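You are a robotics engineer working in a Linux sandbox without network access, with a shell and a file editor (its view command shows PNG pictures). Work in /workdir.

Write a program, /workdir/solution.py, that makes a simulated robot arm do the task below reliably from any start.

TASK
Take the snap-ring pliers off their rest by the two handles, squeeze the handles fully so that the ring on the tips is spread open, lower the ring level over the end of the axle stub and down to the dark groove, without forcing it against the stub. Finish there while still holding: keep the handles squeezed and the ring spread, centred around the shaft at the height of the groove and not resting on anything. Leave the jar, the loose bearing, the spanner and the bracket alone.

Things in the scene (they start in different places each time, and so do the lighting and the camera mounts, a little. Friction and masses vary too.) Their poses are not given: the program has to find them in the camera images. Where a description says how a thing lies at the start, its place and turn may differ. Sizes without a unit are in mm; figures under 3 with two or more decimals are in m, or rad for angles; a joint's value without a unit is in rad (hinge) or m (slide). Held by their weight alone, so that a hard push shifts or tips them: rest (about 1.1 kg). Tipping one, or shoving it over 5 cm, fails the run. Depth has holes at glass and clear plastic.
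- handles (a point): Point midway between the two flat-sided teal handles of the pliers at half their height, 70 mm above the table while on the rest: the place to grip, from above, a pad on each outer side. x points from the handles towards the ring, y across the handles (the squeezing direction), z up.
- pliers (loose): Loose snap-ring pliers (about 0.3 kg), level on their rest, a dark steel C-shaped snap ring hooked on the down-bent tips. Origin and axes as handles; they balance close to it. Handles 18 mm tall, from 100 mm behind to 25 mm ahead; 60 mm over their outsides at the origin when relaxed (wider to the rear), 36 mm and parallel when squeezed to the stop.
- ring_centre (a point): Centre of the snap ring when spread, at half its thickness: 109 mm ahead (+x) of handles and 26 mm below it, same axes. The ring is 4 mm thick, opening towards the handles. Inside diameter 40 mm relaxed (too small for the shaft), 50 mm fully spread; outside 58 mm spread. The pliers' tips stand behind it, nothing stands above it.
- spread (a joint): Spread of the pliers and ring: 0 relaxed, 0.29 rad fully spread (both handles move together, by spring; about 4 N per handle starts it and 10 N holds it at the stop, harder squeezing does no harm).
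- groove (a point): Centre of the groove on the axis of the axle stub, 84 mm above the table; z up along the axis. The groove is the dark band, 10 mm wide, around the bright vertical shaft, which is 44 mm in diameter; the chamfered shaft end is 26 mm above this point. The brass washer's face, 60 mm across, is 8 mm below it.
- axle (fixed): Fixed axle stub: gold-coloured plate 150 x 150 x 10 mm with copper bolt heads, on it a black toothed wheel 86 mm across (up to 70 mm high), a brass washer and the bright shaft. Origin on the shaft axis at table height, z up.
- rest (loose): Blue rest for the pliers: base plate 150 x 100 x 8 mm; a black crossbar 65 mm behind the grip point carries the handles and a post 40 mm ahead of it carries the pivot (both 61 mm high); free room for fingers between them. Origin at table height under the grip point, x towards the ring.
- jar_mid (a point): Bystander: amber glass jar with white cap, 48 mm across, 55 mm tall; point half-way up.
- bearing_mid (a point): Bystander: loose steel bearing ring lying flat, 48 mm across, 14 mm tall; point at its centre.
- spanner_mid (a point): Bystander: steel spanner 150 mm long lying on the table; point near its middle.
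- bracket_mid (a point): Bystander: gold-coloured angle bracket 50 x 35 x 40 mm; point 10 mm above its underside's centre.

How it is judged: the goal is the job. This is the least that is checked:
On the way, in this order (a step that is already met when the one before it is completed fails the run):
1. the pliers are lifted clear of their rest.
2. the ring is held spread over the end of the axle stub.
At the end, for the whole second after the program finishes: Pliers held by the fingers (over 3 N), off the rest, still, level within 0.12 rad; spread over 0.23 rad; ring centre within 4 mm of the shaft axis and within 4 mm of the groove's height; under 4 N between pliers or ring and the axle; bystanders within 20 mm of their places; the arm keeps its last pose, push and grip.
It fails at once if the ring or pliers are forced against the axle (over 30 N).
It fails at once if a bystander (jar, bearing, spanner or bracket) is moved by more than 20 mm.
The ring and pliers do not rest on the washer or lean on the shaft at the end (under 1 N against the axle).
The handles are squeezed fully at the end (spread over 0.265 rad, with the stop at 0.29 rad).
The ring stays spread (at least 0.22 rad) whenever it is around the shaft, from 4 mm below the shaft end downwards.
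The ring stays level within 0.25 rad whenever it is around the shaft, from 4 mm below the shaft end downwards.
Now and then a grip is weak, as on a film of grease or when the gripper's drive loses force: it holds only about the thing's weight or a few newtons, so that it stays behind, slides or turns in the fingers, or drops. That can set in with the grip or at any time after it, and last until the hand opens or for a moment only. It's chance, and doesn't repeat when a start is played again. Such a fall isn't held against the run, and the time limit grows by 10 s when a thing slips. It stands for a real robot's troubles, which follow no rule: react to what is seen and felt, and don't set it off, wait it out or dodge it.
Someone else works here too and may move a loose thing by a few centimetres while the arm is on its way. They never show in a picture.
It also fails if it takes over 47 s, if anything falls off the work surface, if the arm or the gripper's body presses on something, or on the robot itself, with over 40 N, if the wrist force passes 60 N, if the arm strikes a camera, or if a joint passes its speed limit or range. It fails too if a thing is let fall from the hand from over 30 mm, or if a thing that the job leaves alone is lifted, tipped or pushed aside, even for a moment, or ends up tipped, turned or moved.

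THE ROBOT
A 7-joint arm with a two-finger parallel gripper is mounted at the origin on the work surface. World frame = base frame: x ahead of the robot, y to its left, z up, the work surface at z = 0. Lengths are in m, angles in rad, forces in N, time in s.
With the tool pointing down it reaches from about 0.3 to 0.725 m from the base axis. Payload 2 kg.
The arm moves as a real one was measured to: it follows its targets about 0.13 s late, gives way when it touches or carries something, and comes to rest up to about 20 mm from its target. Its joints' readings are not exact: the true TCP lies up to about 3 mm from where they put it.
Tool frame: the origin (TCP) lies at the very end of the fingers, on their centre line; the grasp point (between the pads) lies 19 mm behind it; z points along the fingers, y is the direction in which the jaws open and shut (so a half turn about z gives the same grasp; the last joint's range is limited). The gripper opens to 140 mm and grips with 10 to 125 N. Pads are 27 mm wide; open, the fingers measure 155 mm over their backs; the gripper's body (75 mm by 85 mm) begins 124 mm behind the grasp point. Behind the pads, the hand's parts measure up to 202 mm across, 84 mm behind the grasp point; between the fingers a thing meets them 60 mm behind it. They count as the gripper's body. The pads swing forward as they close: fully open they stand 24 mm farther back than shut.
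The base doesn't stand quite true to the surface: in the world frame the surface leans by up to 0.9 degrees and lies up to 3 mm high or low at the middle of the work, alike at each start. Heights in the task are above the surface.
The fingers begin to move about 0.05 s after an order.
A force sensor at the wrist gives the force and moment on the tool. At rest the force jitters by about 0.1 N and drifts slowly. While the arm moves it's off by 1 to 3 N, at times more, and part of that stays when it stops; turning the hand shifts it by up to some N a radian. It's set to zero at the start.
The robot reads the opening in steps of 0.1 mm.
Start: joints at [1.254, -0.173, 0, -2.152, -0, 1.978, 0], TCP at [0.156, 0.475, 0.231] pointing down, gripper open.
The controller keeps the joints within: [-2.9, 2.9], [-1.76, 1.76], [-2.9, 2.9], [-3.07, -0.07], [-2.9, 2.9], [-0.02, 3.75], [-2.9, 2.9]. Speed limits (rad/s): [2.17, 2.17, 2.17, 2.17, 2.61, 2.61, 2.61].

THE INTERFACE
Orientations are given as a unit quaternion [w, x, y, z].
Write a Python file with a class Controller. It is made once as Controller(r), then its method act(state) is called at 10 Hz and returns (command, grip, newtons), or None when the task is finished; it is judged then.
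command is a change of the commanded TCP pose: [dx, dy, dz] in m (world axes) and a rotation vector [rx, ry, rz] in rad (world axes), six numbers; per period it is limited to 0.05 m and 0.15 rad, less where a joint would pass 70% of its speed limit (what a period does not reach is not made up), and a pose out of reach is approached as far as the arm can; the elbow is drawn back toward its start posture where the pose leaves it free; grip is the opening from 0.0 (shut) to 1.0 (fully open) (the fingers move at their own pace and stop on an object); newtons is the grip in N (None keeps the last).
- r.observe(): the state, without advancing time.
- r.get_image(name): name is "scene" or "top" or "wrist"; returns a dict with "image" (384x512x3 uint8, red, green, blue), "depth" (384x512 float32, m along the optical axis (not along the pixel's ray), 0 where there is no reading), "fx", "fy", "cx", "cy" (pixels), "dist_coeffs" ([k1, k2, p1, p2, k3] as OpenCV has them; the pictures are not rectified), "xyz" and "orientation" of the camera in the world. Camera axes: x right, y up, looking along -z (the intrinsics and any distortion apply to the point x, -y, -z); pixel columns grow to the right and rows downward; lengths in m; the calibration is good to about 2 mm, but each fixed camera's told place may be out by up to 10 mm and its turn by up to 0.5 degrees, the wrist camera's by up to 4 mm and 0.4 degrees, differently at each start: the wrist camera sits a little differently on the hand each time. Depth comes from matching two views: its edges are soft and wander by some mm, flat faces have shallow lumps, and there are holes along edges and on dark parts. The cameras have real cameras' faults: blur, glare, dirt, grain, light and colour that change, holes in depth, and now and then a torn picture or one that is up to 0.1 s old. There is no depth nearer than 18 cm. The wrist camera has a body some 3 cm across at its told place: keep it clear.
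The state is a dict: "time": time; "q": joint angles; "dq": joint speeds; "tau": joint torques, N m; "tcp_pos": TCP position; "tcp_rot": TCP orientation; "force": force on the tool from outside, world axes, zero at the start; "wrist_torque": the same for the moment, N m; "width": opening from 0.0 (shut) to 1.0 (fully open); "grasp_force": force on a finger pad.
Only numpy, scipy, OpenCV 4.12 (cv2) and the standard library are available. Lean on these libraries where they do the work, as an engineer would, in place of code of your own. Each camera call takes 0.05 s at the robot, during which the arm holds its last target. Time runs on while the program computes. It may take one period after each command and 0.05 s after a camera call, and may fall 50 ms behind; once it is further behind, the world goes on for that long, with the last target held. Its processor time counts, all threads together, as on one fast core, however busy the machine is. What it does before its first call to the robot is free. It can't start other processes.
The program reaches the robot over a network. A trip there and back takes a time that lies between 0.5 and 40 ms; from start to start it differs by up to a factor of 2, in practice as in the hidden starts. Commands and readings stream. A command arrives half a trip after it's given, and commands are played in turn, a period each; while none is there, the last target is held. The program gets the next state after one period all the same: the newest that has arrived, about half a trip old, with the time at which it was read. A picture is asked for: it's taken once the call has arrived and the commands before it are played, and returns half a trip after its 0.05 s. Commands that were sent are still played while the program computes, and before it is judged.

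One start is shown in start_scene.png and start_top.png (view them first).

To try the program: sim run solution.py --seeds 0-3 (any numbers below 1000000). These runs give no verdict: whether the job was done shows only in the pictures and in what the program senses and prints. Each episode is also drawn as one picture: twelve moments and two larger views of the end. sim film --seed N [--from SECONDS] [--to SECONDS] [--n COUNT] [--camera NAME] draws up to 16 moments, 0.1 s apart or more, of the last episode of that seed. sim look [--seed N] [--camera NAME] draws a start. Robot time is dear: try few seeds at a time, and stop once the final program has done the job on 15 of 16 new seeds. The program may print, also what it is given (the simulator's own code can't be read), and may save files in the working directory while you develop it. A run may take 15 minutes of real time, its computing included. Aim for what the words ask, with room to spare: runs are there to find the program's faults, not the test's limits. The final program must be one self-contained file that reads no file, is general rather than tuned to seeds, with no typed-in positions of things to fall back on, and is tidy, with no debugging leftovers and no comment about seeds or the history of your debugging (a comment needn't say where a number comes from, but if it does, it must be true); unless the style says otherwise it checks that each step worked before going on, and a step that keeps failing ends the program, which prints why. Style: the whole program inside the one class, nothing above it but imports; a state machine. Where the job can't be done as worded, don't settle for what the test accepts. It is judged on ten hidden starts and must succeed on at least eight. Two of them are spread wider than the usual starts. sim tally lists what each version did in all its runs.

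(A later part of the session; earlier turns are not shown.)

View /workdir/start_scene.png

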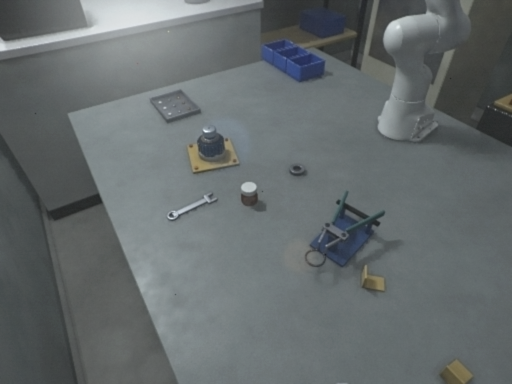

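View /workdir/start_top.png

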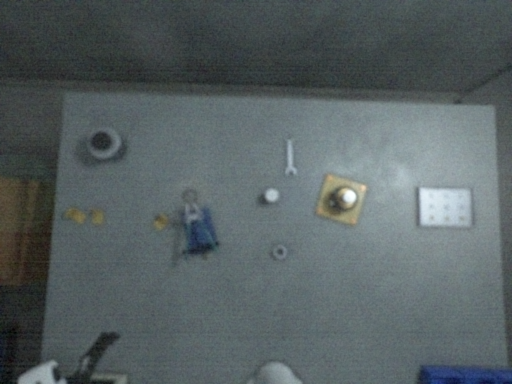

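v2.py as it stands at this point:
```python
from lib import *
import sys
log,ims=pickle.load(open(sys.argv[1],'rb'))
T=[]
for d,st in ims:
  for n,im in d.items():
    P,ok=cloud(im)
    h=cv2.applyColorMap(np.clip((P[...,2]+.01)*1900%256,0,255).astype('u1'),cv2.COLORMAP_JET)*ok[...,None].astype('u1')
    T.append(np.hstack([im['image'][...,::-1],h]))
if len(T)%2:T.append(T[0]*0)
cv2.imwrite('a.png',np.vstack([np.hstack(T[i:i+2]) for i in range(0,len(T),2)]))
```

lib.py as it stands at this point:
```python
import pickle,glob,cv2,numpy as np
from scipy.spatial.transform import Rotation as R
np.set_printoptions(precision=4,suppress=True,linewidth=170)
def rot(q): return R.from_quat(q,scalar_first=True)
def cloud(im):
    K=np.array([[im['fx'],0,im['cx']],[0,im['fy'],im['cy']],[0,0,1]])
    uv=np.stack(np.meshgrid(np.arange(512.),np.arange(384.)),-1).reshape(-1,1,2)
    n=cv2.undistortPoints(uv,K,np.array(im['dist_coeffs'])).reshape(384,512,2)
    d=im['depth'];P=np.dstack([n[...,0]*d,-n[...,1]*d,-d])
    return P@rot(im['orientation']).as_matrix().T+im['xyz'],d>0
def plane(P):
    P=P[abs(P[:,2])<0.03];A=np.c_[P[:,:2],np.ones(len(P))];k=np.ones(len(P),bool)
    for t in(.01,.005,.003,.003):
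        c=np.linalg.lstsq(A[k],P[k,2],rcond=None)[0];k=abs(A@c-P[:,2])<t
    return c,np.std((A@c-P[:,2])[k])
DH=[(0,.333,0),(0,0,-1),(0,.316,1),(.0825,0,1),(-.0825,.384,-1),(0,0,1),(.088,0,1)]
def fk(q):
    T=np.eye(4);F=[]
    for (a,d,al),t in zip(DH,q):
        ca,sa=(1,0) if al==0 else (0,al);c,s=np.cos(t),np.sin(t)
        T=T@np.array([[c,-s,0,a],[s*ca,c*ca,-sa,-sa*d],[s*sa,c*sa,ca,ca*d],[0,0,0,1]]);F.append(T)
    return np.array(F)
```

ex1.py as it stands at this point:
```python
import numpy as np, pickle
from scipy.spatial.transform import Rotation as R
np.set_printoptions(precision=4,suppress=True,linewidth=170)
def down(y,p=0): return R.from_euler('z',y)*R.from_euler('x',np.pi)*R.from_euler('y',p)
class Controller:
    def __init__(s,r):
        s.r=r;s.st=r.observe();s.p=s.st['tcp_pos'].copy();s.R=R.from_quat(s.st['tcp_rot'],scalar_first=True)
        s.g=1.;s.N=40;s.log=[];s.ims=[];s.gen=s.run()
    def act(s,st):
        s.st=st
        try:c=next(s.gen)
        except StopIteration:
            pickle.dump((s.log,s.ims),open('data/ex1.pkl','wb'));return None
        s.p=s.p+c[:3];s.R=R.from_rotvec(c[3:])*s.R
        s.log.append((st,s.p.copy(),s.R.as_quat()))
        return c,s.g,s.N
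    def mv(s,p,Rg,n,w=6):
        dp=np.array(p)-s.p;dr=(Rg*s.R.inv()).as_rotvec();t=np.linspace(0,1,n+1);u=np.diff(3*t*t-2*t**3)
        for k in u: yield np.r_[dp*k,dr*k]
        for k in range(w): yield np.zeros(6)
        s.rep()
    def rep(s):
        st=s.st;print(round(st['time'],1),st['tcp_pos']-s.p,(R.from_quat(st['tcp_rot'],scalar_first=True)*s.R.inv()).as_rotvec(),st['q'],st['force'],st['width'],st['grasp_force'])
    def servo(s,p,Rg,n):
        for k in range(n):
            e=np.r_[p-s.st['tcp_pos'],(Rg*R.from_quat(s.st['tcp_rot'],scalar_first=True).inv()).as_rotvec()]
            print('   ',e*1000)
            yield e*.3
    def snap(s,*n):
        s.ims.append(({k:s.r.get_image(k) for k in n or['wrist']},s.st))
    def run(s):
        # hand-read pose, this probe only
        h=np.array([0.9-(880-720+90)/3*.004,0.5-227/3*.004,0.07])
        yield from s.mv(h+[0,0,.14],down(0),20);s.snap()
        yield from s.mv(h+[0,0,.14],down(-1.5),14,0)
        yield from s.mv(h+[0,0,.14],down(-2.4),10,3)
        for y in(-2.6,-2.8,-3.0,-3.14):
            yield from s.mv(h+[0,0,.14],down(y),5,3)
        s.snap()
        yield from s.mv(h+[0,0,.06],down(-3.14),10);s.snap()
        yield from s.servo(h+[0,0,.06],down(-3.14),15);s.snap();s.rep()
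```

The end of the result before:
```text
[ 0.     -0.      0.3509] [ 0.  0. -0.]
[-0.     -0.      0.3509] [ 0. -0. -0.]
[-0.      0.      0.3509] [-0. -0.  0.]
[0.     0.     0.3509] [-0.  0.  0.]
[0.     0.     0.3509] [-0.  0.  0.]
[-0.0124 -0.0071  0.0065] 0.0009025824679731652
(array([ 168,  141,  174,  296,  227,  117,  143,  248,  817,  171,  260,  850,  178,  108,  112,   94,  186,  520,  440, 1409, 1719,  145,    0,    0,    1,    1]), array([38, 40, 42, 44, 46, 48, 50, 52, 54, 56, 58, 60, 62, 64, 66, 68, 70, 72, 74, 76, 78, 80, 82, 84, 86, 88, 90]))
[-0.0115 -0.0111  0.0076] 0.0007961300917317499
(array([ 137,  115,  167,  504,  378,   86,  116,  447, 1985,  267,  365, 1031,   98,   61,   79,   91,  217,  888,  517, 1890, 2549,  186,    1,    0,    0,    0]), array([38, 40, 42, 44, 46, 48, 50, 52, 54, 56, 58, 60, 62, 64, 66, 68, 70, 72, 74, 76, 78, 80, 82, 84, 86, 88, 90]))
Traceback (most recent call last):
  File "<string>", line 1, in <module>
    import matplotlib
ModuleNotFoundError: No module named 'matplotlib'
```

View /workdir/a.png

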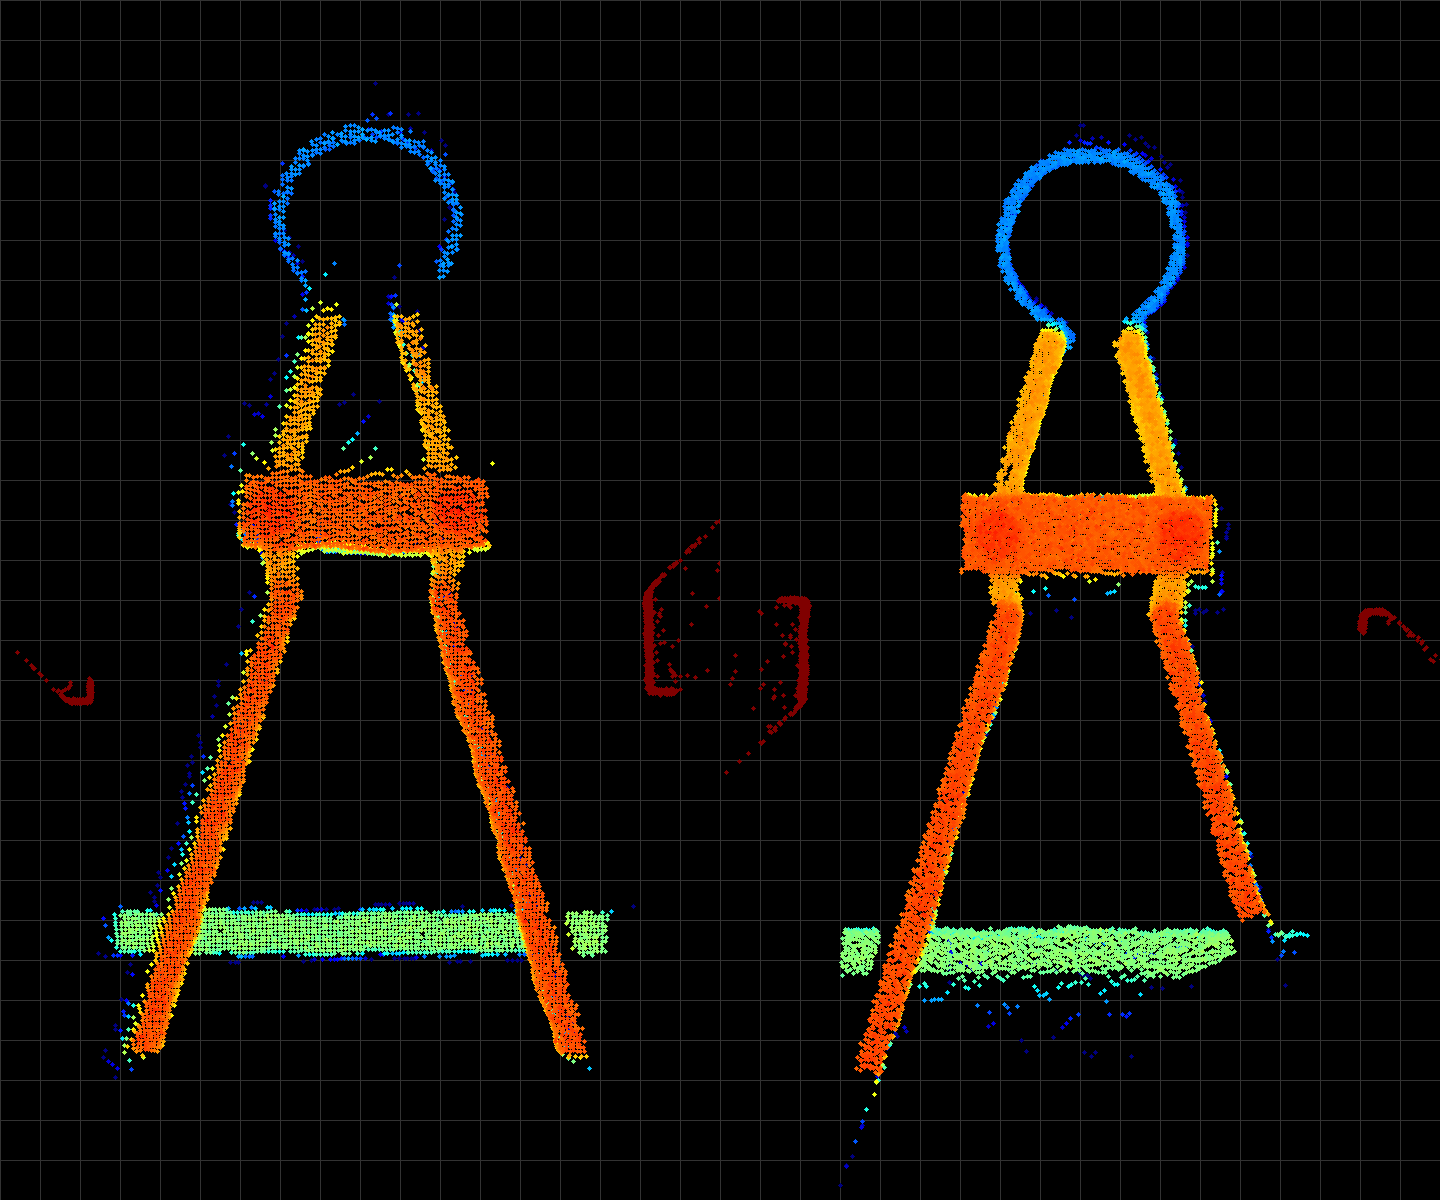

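```bash
cd /workdir; python3 - <<'E'
s=open('ex1.py').read()
s=s[:s.index("        h=np.array")].replace('ex1.pkl','ex2.pkl').replace("            print('   ',e*1000)\n","")
s+='''        h=np.array([0.5595,0.1955,0.0685]);G=down(3.13,-.2);t=h+G.apply([0,0,.017]);print(G.apply([0,0,1]))
        yield from s.mv(t+[0,0,.10],G,26);s.snap()
        yield from s.mv(t+[0,0,.03],G,8,2)
        yield from s.servo(t+[0,0,.03],G,10)
        yield from s.mv(s.p-[0,0,.03],s.R,6,2)
        yield from s.servo(t,G,8);s.snap();print('at',s.st['tcp_pos']-t)
        s.g=0;s.N=60
        for k in range(18):
            yield np.zeros(6)
            print(s.st['width']*140,s.st['grasp_force'],s.st['force'])
        s.snap()
        yield from s.mv(s.p+[0,0,.10],s.R,12);s.snap()
        G=down(3.13-.9,-.2);a=np.array([.592,-.078,.11+.03]);t=a+R.from_euler('z',-.9).apply([-.109,0,.026])+G.apply([0,0,.017])
        yield from s.mv(t,G,18)
        yield from s.servo(t,G,10);s.snap('wrist','scene');s.snap();s.snap()
        print('ID',len(s.log))
        for ax in range(6):
            v=np.zeros(6);v[ax]=.0015 if ax<3 else .007
            for sg,n in((1,10),(-1,16),(1,6),(0,3)):
                for k in range(n): yield v*sg
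'''
open('ex2.py','w').write(s)
E
sim run ex2.py --seeds 2; python3 v2.py data/ex2.pkl
```

View /workdir/a.png

```text
seed 2: ran (36.77 s)
  peaks (forces smoothed over 0.04 s; joint_speed as a share of its limit): {'wrist_N': 8.03, 'joint_speed': 0.58}
  printed:
    [ 0.1987 -0.0023 -0.9801]
    3.2 [-0.0063 -0.0048 -0.0014] [-0.013   0.0035 -0.0074] [ 0.7251  0.0086 -0.3585 -2.2182 -0.1224  2.4003 -2.6739] [-1.1376  1.9703  0.0057] 1.0002142857142857 0.0
    4.3 [-0.0011 -0.0046 -0.0022] [-0.0212  0.006  -0.0063] [ 0.6135  0.1408 -0.2527 -2.2571 -0.104   2.5636 -2.6772] [-0.8382  2.2414 -0.4444] 1.0002142857142857 0.0
    6.1 [-0.0018 -0.0031  0.0004] [-0.0134  0.0078 -0.0053] [ 0.4997  0.1659 -0.1402 -2.2938 -0.0842  2.6452 -2.6988] [-1.4355  2.2198 -0.0161] 1.0002142857142857 0.0
    at [-0.0032  0.0011 -0.002 ]
    137.618 0.0 [-1.1178  2.076  -0.0235]
    113.49799999999999 0.0 [-1.191   2.2263  0.069 ]
    88.44 0.0 [-1.568   2.0935 -0.2445]
    63.784 10.039177752571788 [-6.1774  1.2484 13.7233]
    38.85999999999999 11.665789061197529 [-1.0882  3.055   2.7849]
    31.757999999999996 59.284291391850275 [-1.1302  1.9032  2.5609]
    31.757999999999996 59.55471643412238 [-2.2638  1.92    3.3461]
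    31.757999999999996 59.62495649871926 [-2.7725  2.1146  4.0933]
    31.757999999999996 59.64847293875209 [-2.9035  2.0288  4.9588]
    31.757999999999996 59.71832723253101 [-3.2365  1.9175  5.584 ]
    31.757999999999996 59.77752082661027 [-3.394   1.7767  5.7533]
    31.757999999999996 59.80506149278881 [-3.3561  1.8223  6.003 ]
    31.757999999999996 59.81749513624891 [-3.8506  1.7783  6.2137]
    31.757999999999996 59.82643778421334 [-3.85    1.7128  6.5375]
    31.757999999999996 59.83440197092932 [-4.0381  1.5622  6.5587]
    31.757999999999996 59.84124895363493 [-4.1955  1.5498  6.7194]
    31.757999999999996 59.84852823403344 [-4.1853  1.5072  6.899 ]
    31.757999999999996 59.855274650053616 [-4.578   1.447   7.0497]
    10.6 [-0.0009  0.0025 -0.013 ] [ 0.0081  0.0102 -0.0026] [ 0.4248  0.0601 -0.0601 -2.1938 -0.1001  2.4419 -2.6917] [-1.4053  1.9986 -3.2295] 0.22684285714285712 59.076427506078346
    13.1 [ 0.0054  0.0054 -0.013 ] [0.0175 0.0161 0.0116] [ 0.1941 -0.0689 -0.1004 -2.3228 -0.2166  2.3378 -2.0041] [-0.1838  1.4927 -2.7322] 0.22684285714285712 59.08710147711414
    ID 138
seed 2 drawn, picture: /workdir/pics/film_6_2.png
1 run
```

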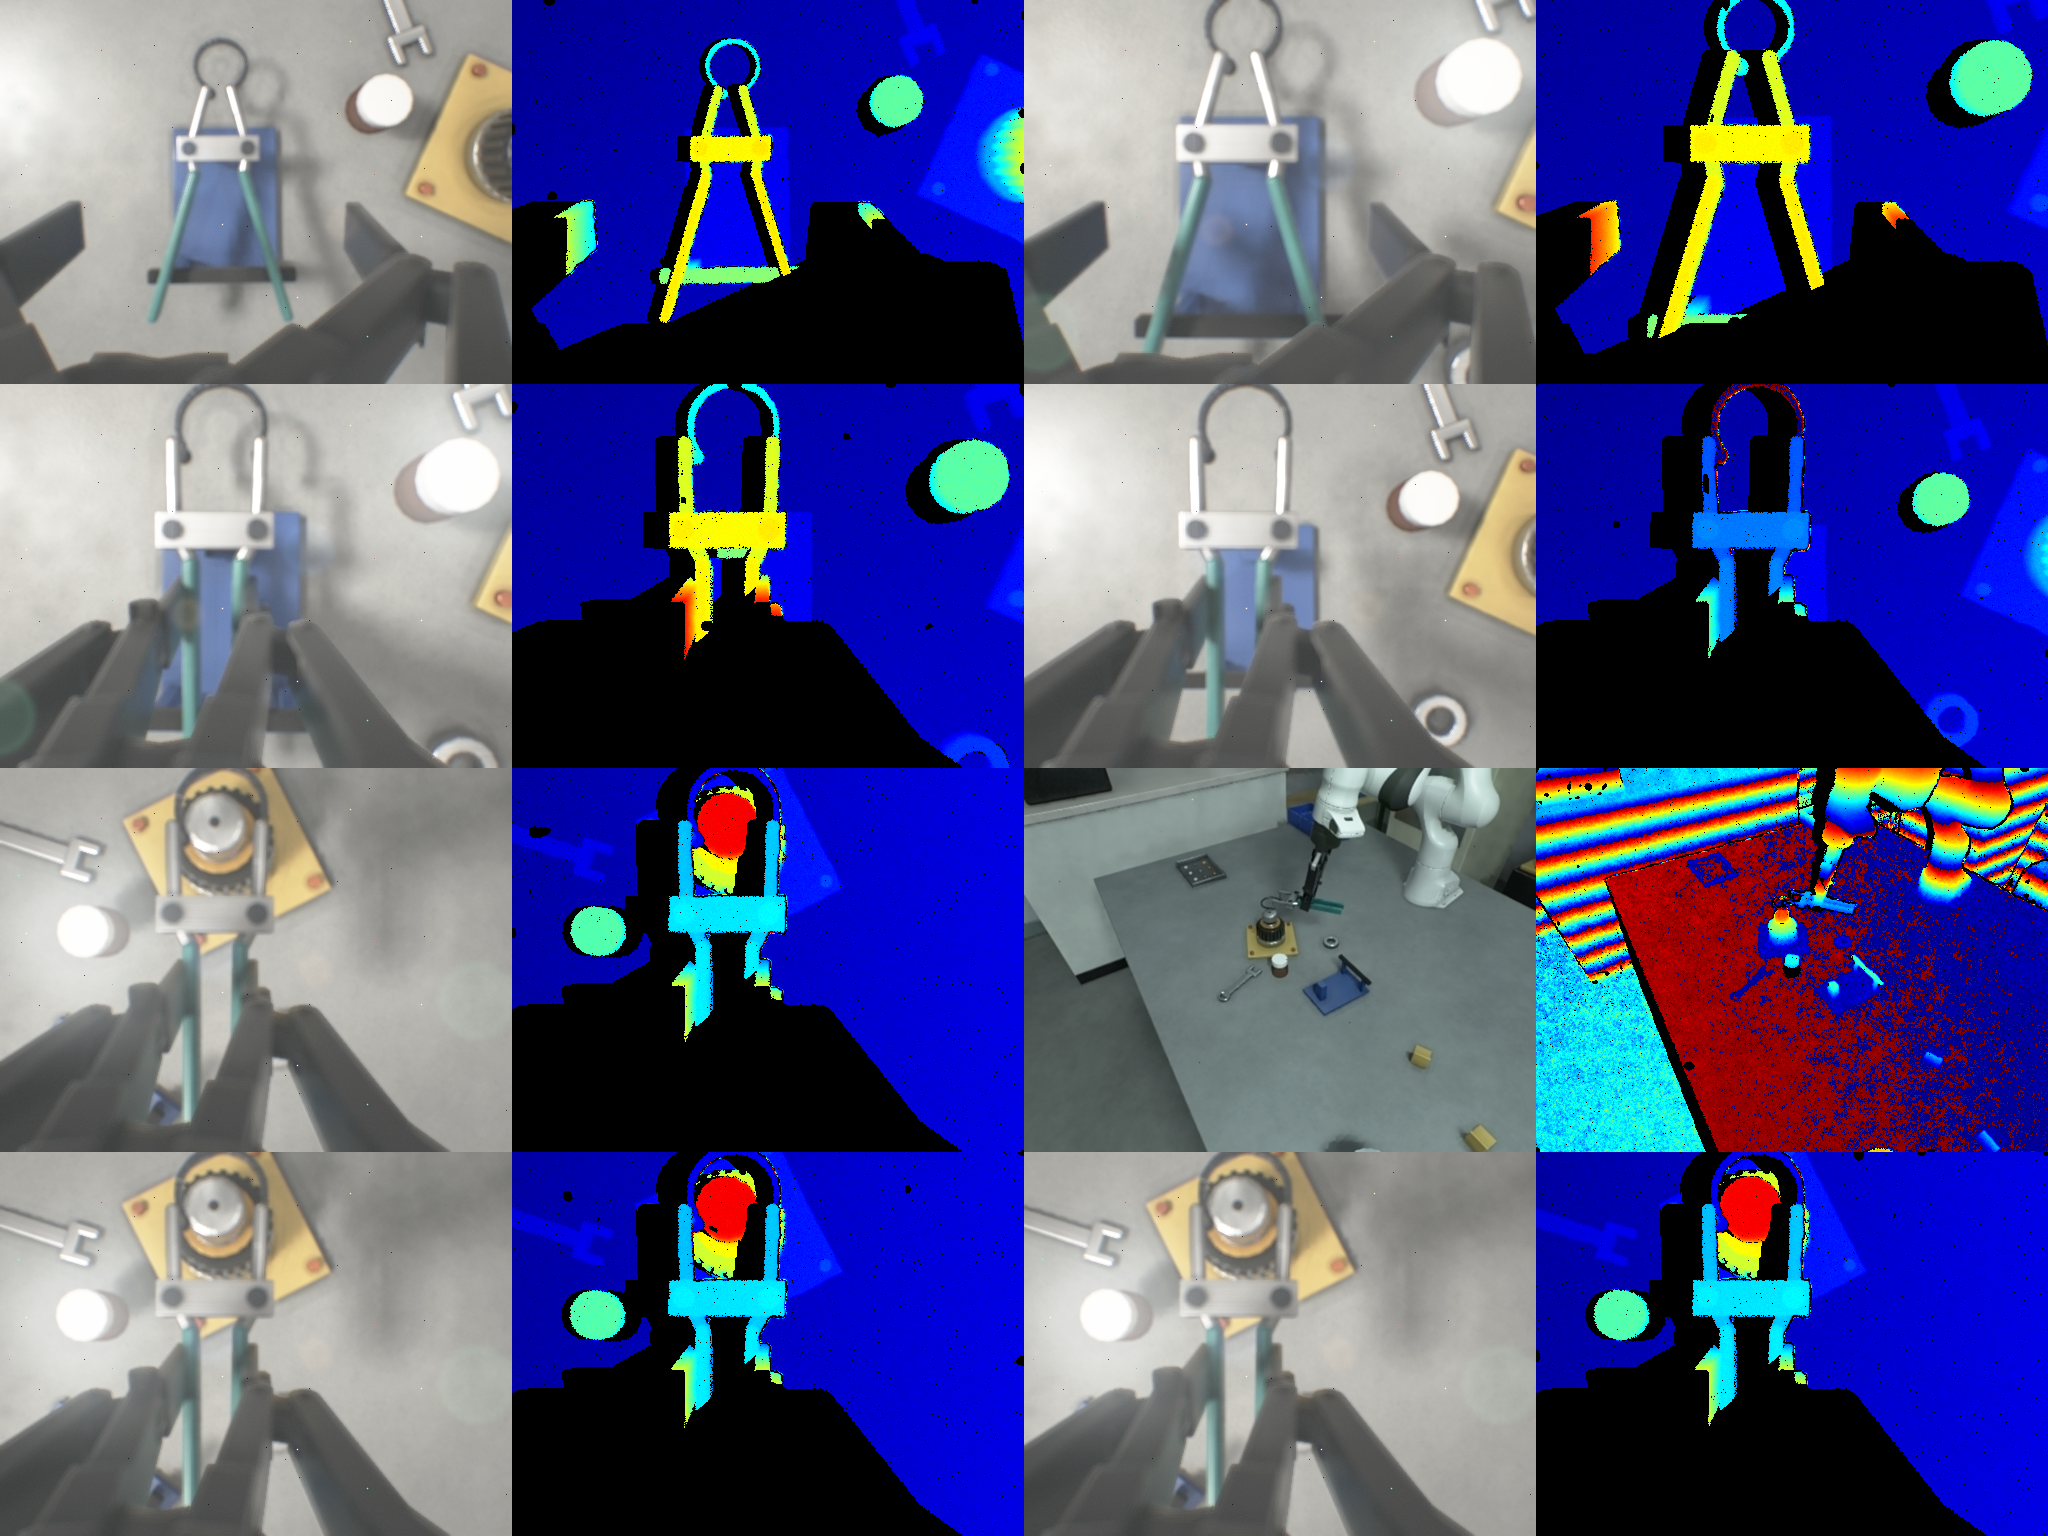

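```bash
cd /workdir; cat >> lib.py <<'E'
def jac(q):
    F=fk(q);p=F[-1,:3,3]+F[-1,:3,2]*.3509;z=F[:,:3,2]
    return np.vstack([np.cross(z,p-F[:,:3,3]).T,z.T]),p,F[-1,:3,:3]
def plot(series,fn,W=1800,H=190,names=None):
    out=[];C=[(0,0,255),(0,160,0),(255,0,0),(0,0,0),(200,0,200)]
    for n,(t,Y) in enumerate(series):
        Y=np.array(Y,float).reshape(len(t),-1);I=np.full((H,W,3),255,'u1');lo,hi=np.nanmin(Y),np.nanmax(Y)+1e-9
        X=lambda x:(x-t[0])/(t[-1]-t[0])*(W-1);V=lambda y:(hi-y)/(hi-lo)*(H-10)+5
        for s in range(int(t[0])+1,int(t[-1])+1):
            cv2.line(I,(int(X(s)),0),(int(X(s)),H),(225,)*3);cv2.putText(I,str(s),(int(X(s)),H-4),0,.35,(90,)*3)
        cv2.line(I,(0,int(V(0))),(W,int(V(0))),(150,)*3)
        for k in range(Y.shape[1]):cv2.polylines(I,[np.c_[X(np.array(t)),V(Y[:,k])].astype('i4')],False,C[k%5],1,16)
        cv2.putText(I,f'{names[n] if names else n} [{lo:.4g},{hi:.4g}]',(3,14),0,.5,(0,0,0));I[-1]=0;out.append(I)
    cv2.imwrite(fn,np.vstack(out))
E
cat > v4.py <<'E'
from lib import *
log,ims=pickle.load(open('data/ex2.pkl','rb'))
t=np.array([l[0]['time'] for l in log]);q=np.array([l[0]['q'] for l in log]);q0=np.array([1.254,-.173,0,-2.152,0,1.978,0])
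def run(k):
    qc=q[0].copy();Q=[]
    for st,p,qq in log:
        Q.append(qc.copy())
        for i in range(4):
            J,pp,RR=jac(qc);Ji=np.linalg.pinv(J)
            qc=qc+Ji@np.r_[p-pp,(R.from_quat(qq)*R.from_matrix(RR).inv()).as_rotvec()]+(np.eye(7)-Ji@J)@(q0-qc)*k*(i==0)
    return np.array(Q)
b=min((np.std((run(k)-q)[:,2]),k) for k in(.01,.02,.03,.04,.05,.06,.08));print(b)
Q=run(b[1]);s=slice(125,None)
plot([(t[s],np.c_[Q[s,j]-q[138,j],q[s,j]-q[138,j],(Q-q)[s,j]]*1000) for j in range(7)],'a.png')
print(np.percentile((Q-q)[138:],[3,97],axis=0)*1000)
pickle.dump((t,q,Q),open('data/id.pkl','wb'))
print(np.diff(t)[25:70])
E
python3 v4.py
```

View /workdir/a.png

```text
(np.float64(0.20093837320455274), 0.01)
[[ 503.0779  -93.1762 -735.5645  -27.2415 -209.2029  -72.6047   65.4094]
 [ 753.7081  -12.9623 -491.5388   43.8817 -104.8367  -14.4306  162.2732]]
[0.1    0.1    0.1    0.1    0.1    0.1    0.1    0.1834 0.1    0.1    0.1    0.1    0.1    0.1    0.1    0.1    0.1    0.1    0.1    0.1    0.1    0.1    0.1    0.1
 0.1    0.1    0.1    0.1    0.1    0.1    0.1    0.1    0.1    0.1    0.1    0.1    0.1    0.1    0.1    0.1    0.1    0.1    0.1    0.1833 0.1   ]
```

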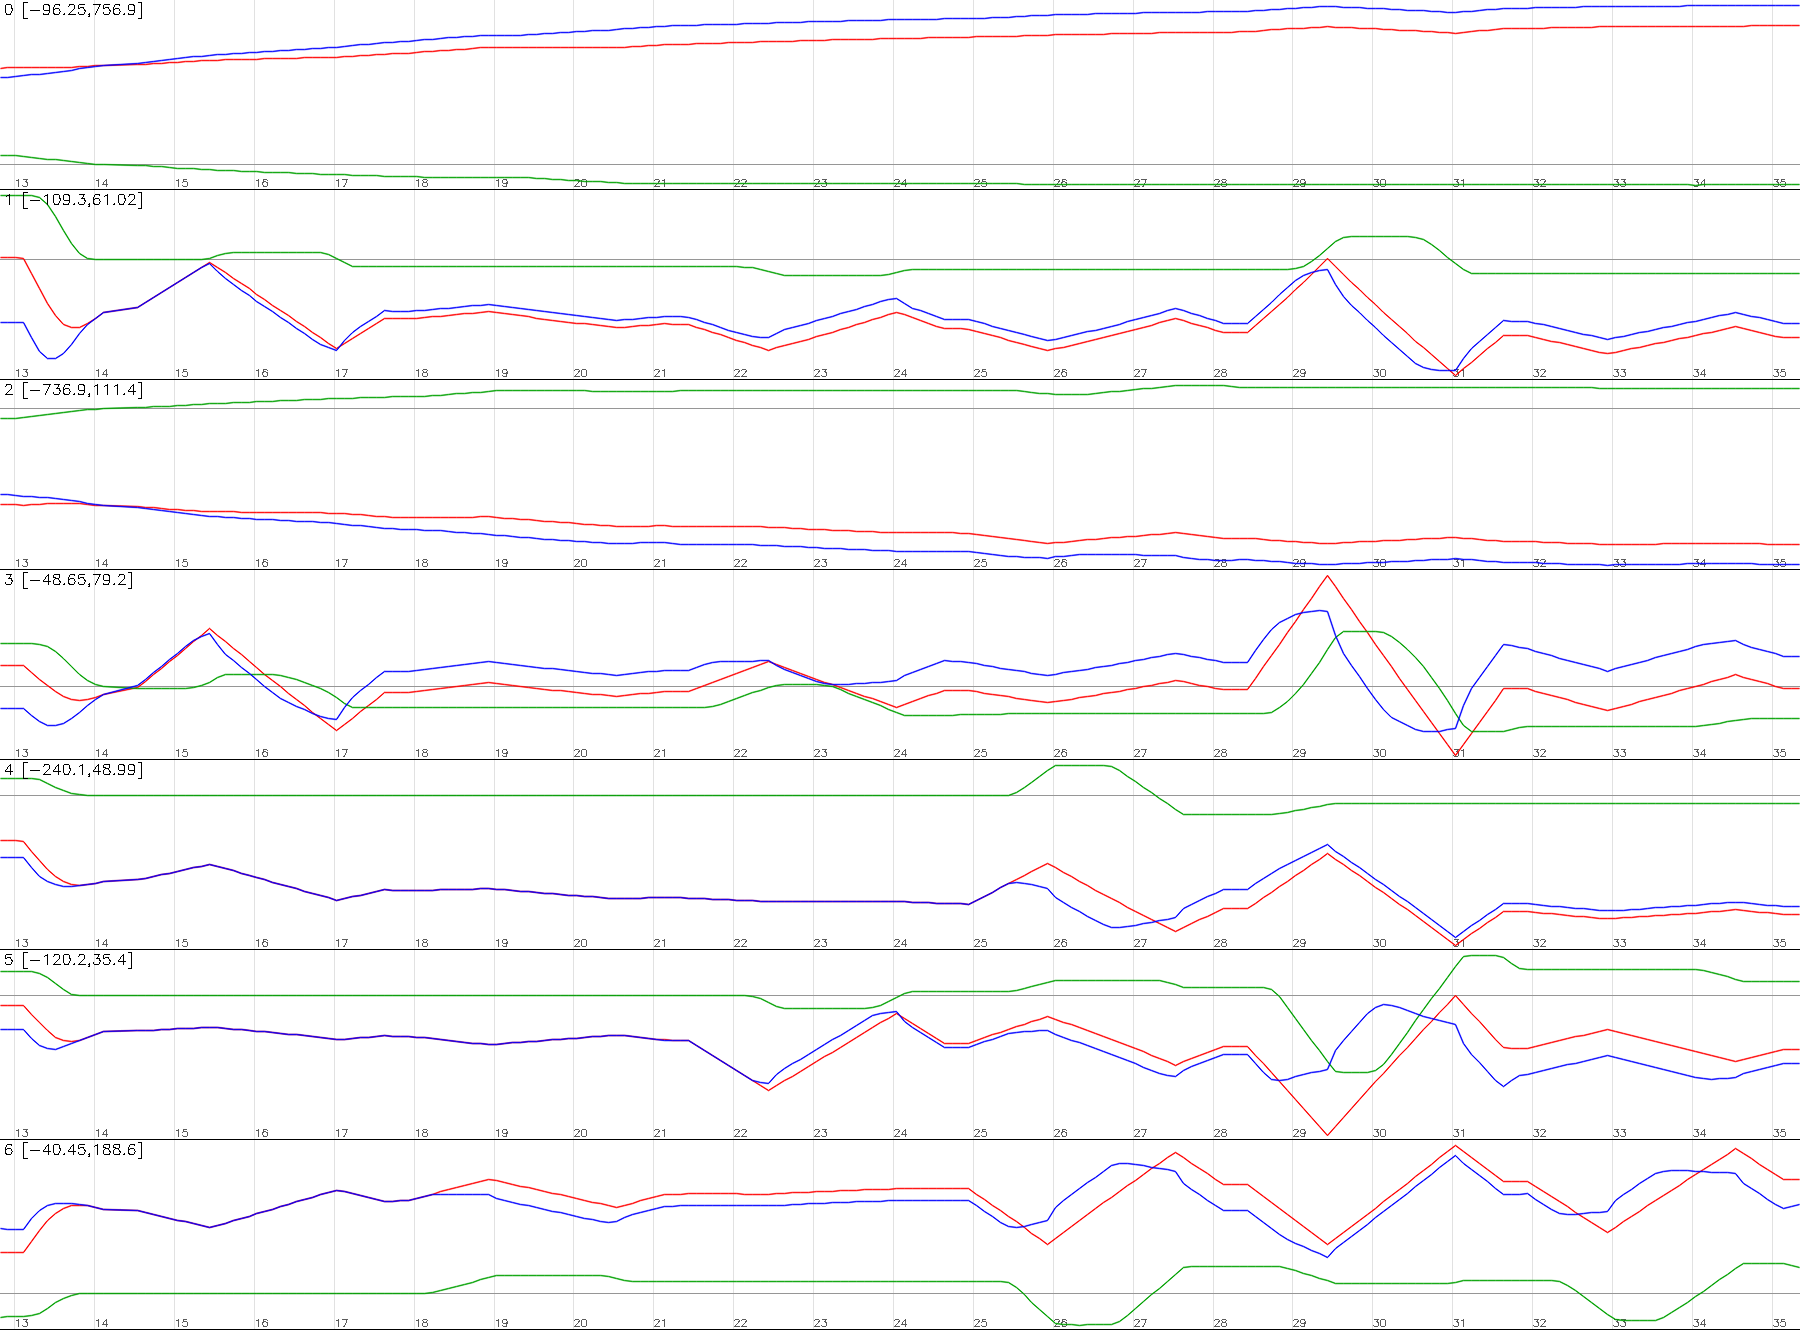

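```bash
cd /workdir; sed -i 's/@(q0-qc)\*k\*(i==0)/@((q0-qc)*[0,0,1,0,0,0,0])*k*(i==0)/; s/(.01,.02,.03,.04,.05,.06,.08)/(.06,.08,.09,.1,.11,.12,.15)/' v4.py; echo 'plot([(t,(Q-q)[:,j]*1000) for j in range(7)],"b.png",H=120)' >> v4.py; python3 v4.py
```

View /workdir/a.png

```text
(np.float64(0.0172266727124612), 0.06)
[[ 14.6583 -54.2038 -46.2322 -37.5408 -51.2579 -39.9054 -27.8356]
 [ 40.355   10.9768 -13.3318  35.8789  21.9414  27.1423  49.7946]]
[0.1    0.1    0.1    0.1    0.1    0.1    0.1    0.1834 0.1    0.1    0.1    0.1    0.1    0.1    0.1    0.1    0.1    0.1    0.1    0.1    0.1    0.1    0.1    0.1
 0.1    0.1    0.1    0.1    0.1    0.1    0.1    0.1    0.1    0.1    0.1    0.1    0.1    0.1    0.1    0.1    0.1    0.1    0.1    0.1833 0.1   ]
```

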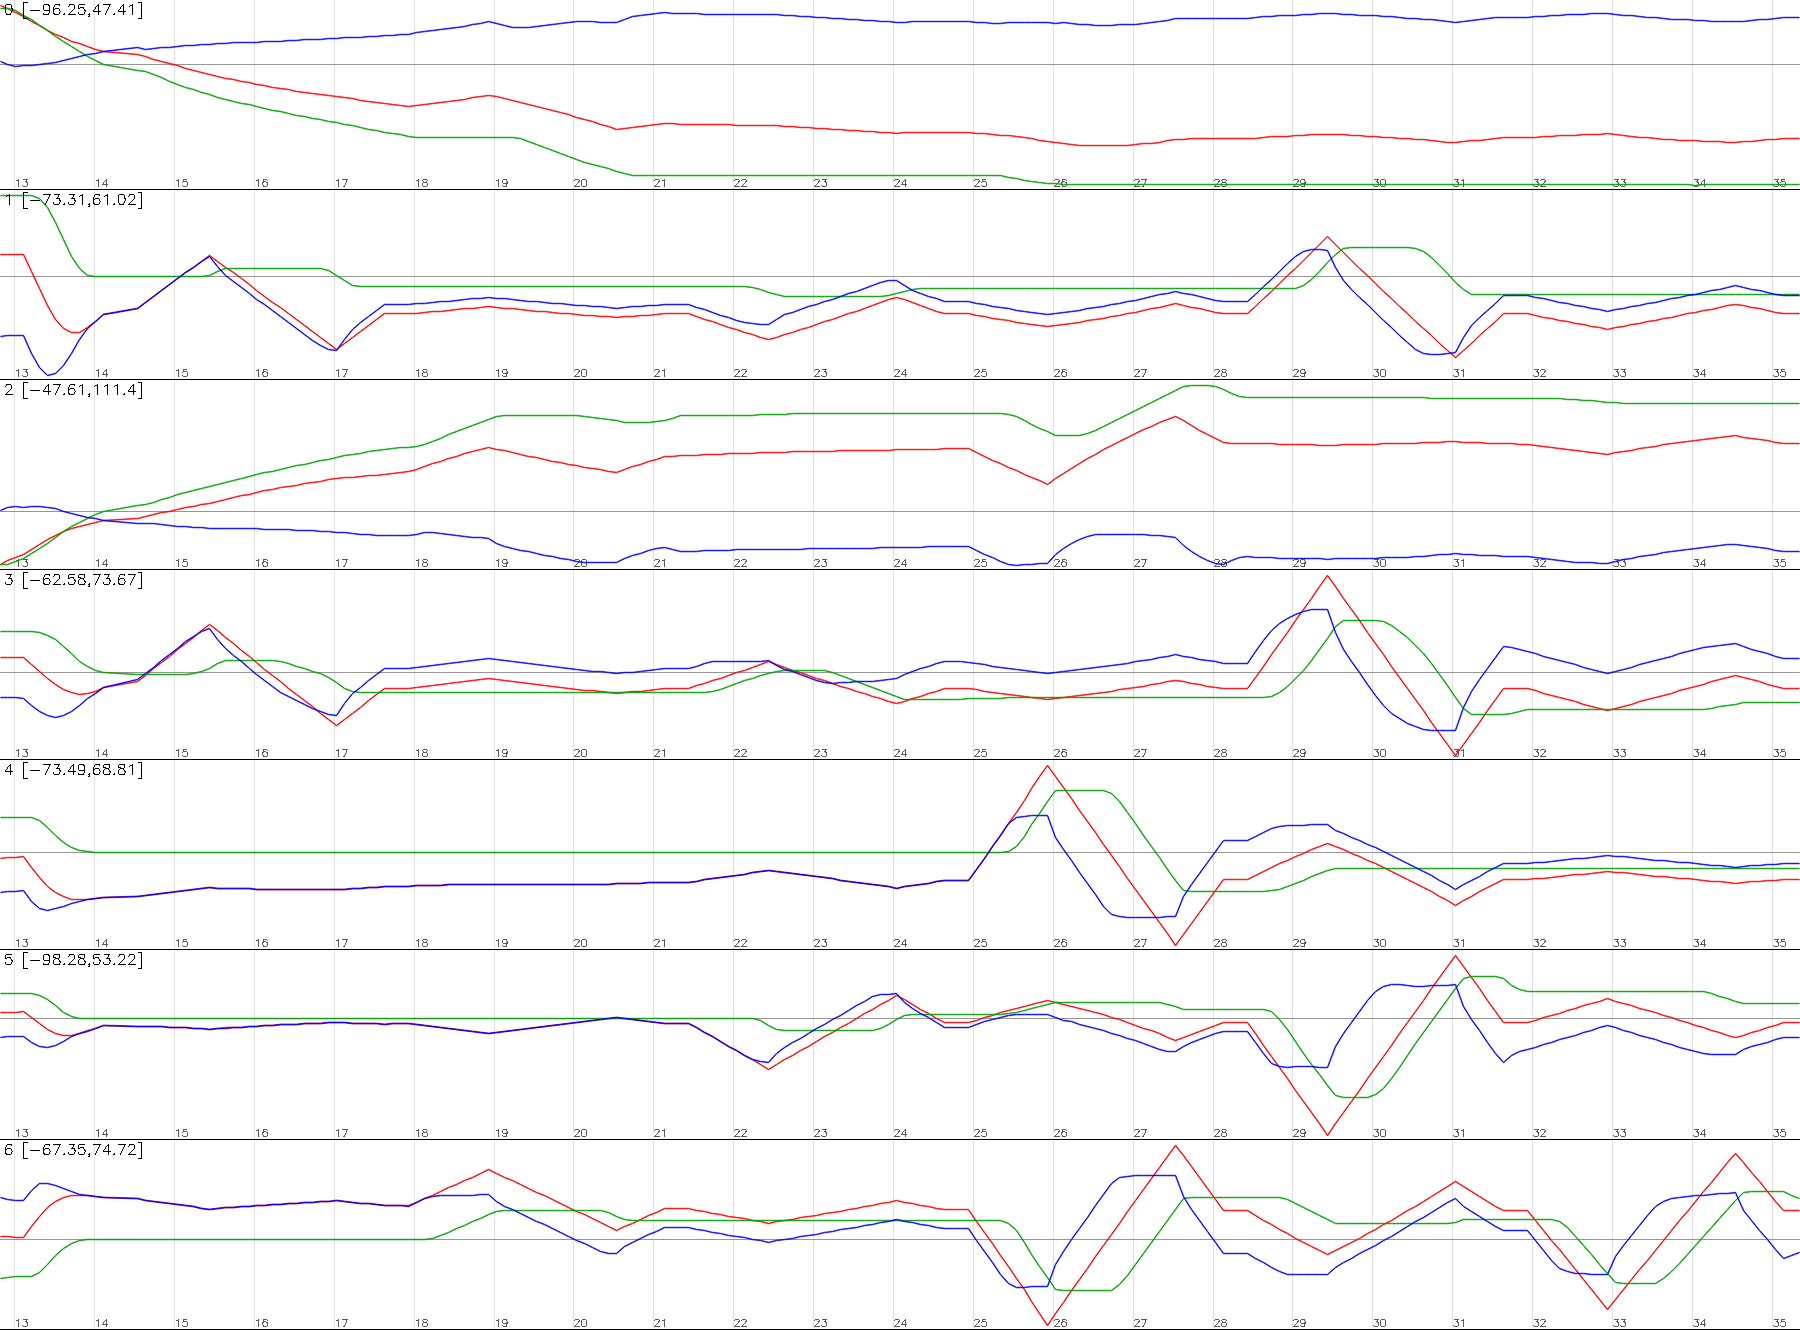

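```bash
cd /workdir; cat > v5.py <<'E'
from lib import *
from scipy.optimize import least_squares
log,ims=pickle.load(open('data/ex2.pkl','rb'))
G=lambda k:np.array([l[0][k] for l in log]);t=G('time');q=G('q');dq=G('dq');tau=G('tau');q0=np.array([1.254,-.173,0,-2.152,0,1.978,0])
def run(w):
    qc=q[0].copy();Q=[]
    for st,p,qq in log:
        Q.append(qc.copy())
        for i in range(2):
            J,pp,RR=jac(qc);Ji=np.linalg.pinv(J)
            qc=qc+Ji@np.r_[p-pp,(R.from_quat(qq)*R.from_matrix(RR).inv()).as_rotvec()]+(np.eye(7)-Ji@J)@((q0-qc)*w)*(i==0)
    return np.array(Q)
W=lambda x:np.array([x[0],x[1],x[2],0,x[3],0,x[4]])
r=least_squares(lambda x:(run(W(x))-q-.13*dq)[:,2],[0,0,.06,0,0],x_scale=.01,diff_step=None,max_nfev=10);print(r.x,np.std(r.fun))
Q=run(W(r.x));E=Q-q
acc=np.gradient(dq,t,axis=0)
Jz=np.array([jac(x)[0][2] for x in q]);held=(t>9.3)
for j in range(7):
    k=(abs(dq[:,j])>.012)&((t<7)|(t>9.5))
    A=np.c_[np.sign(dq[:,j]),dq[:,j],acc[:,j],np.ones(len(t)),Jz[:,j]*held*3+1e-9][k]
    c=np.linalg.lstsq(A,E[k,j],rcond=1e-3)[0];print(j,k.sum(),c,np.std(A@c-E[k,j]))
    k=(abs(np.diff(q[:,j]))<1e-4)&(t[1:]>14);print('   tau slope',np.polyfit(np.diff(E[:,j])[k],np.diff(tau[:,j])[k],1))
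plot([(t,np.c_[(E-.13*dq)[:,j]*1000,np.clip(dq[:,j]*300,-20,20)]) for j in range(7)]+[(t,np.clip(G('force'),-5,5))],'a.png',H=170)
E
python3 v5.py
```

View /workdir/a.png

```text
[ 0.      0.5833  0.0657 -0.0082 -0.0093] 0.006309190956166839
0 143 [ 0.0011  0.1062  0.0195 -0.0011 -0.    ] 0.0029900222247908614
   tau slope [81.0536 -0.0029]
1 87 [ 0.0234  0.1659  0.0269 -0.0121  0.0044] 0.00811688681804892
   tau slope [60.3354 -0.0021]
2 160 [ 0.0067  0.1258 -0.0004 -0.0044  0.1583] 0.0035853339823968895
   tau slope [104.8499   0.0059]
3 119 [ 0.012   0.2623  0.0305  0.0044 -0.0047] 0.009224839871047002
   tau slope [48.2602 -0.0005]
4 76 [0.0292 0.1208 0.0072 0.0008 0.0526] 0.0026343905244304274
   tau slope [39.1657 -0.0023]
5 117 [ 0.0156  0.1633  0.0167 -0.0021 -0.0062] 0.0055739475380392235
   tau slope [25.9457  0.0054]
6 118 [0.0256 0.1591 0.0066 0.0034 0.    ] 0.006494614044626836
   tau slope [14.7823 -0.0016]
```

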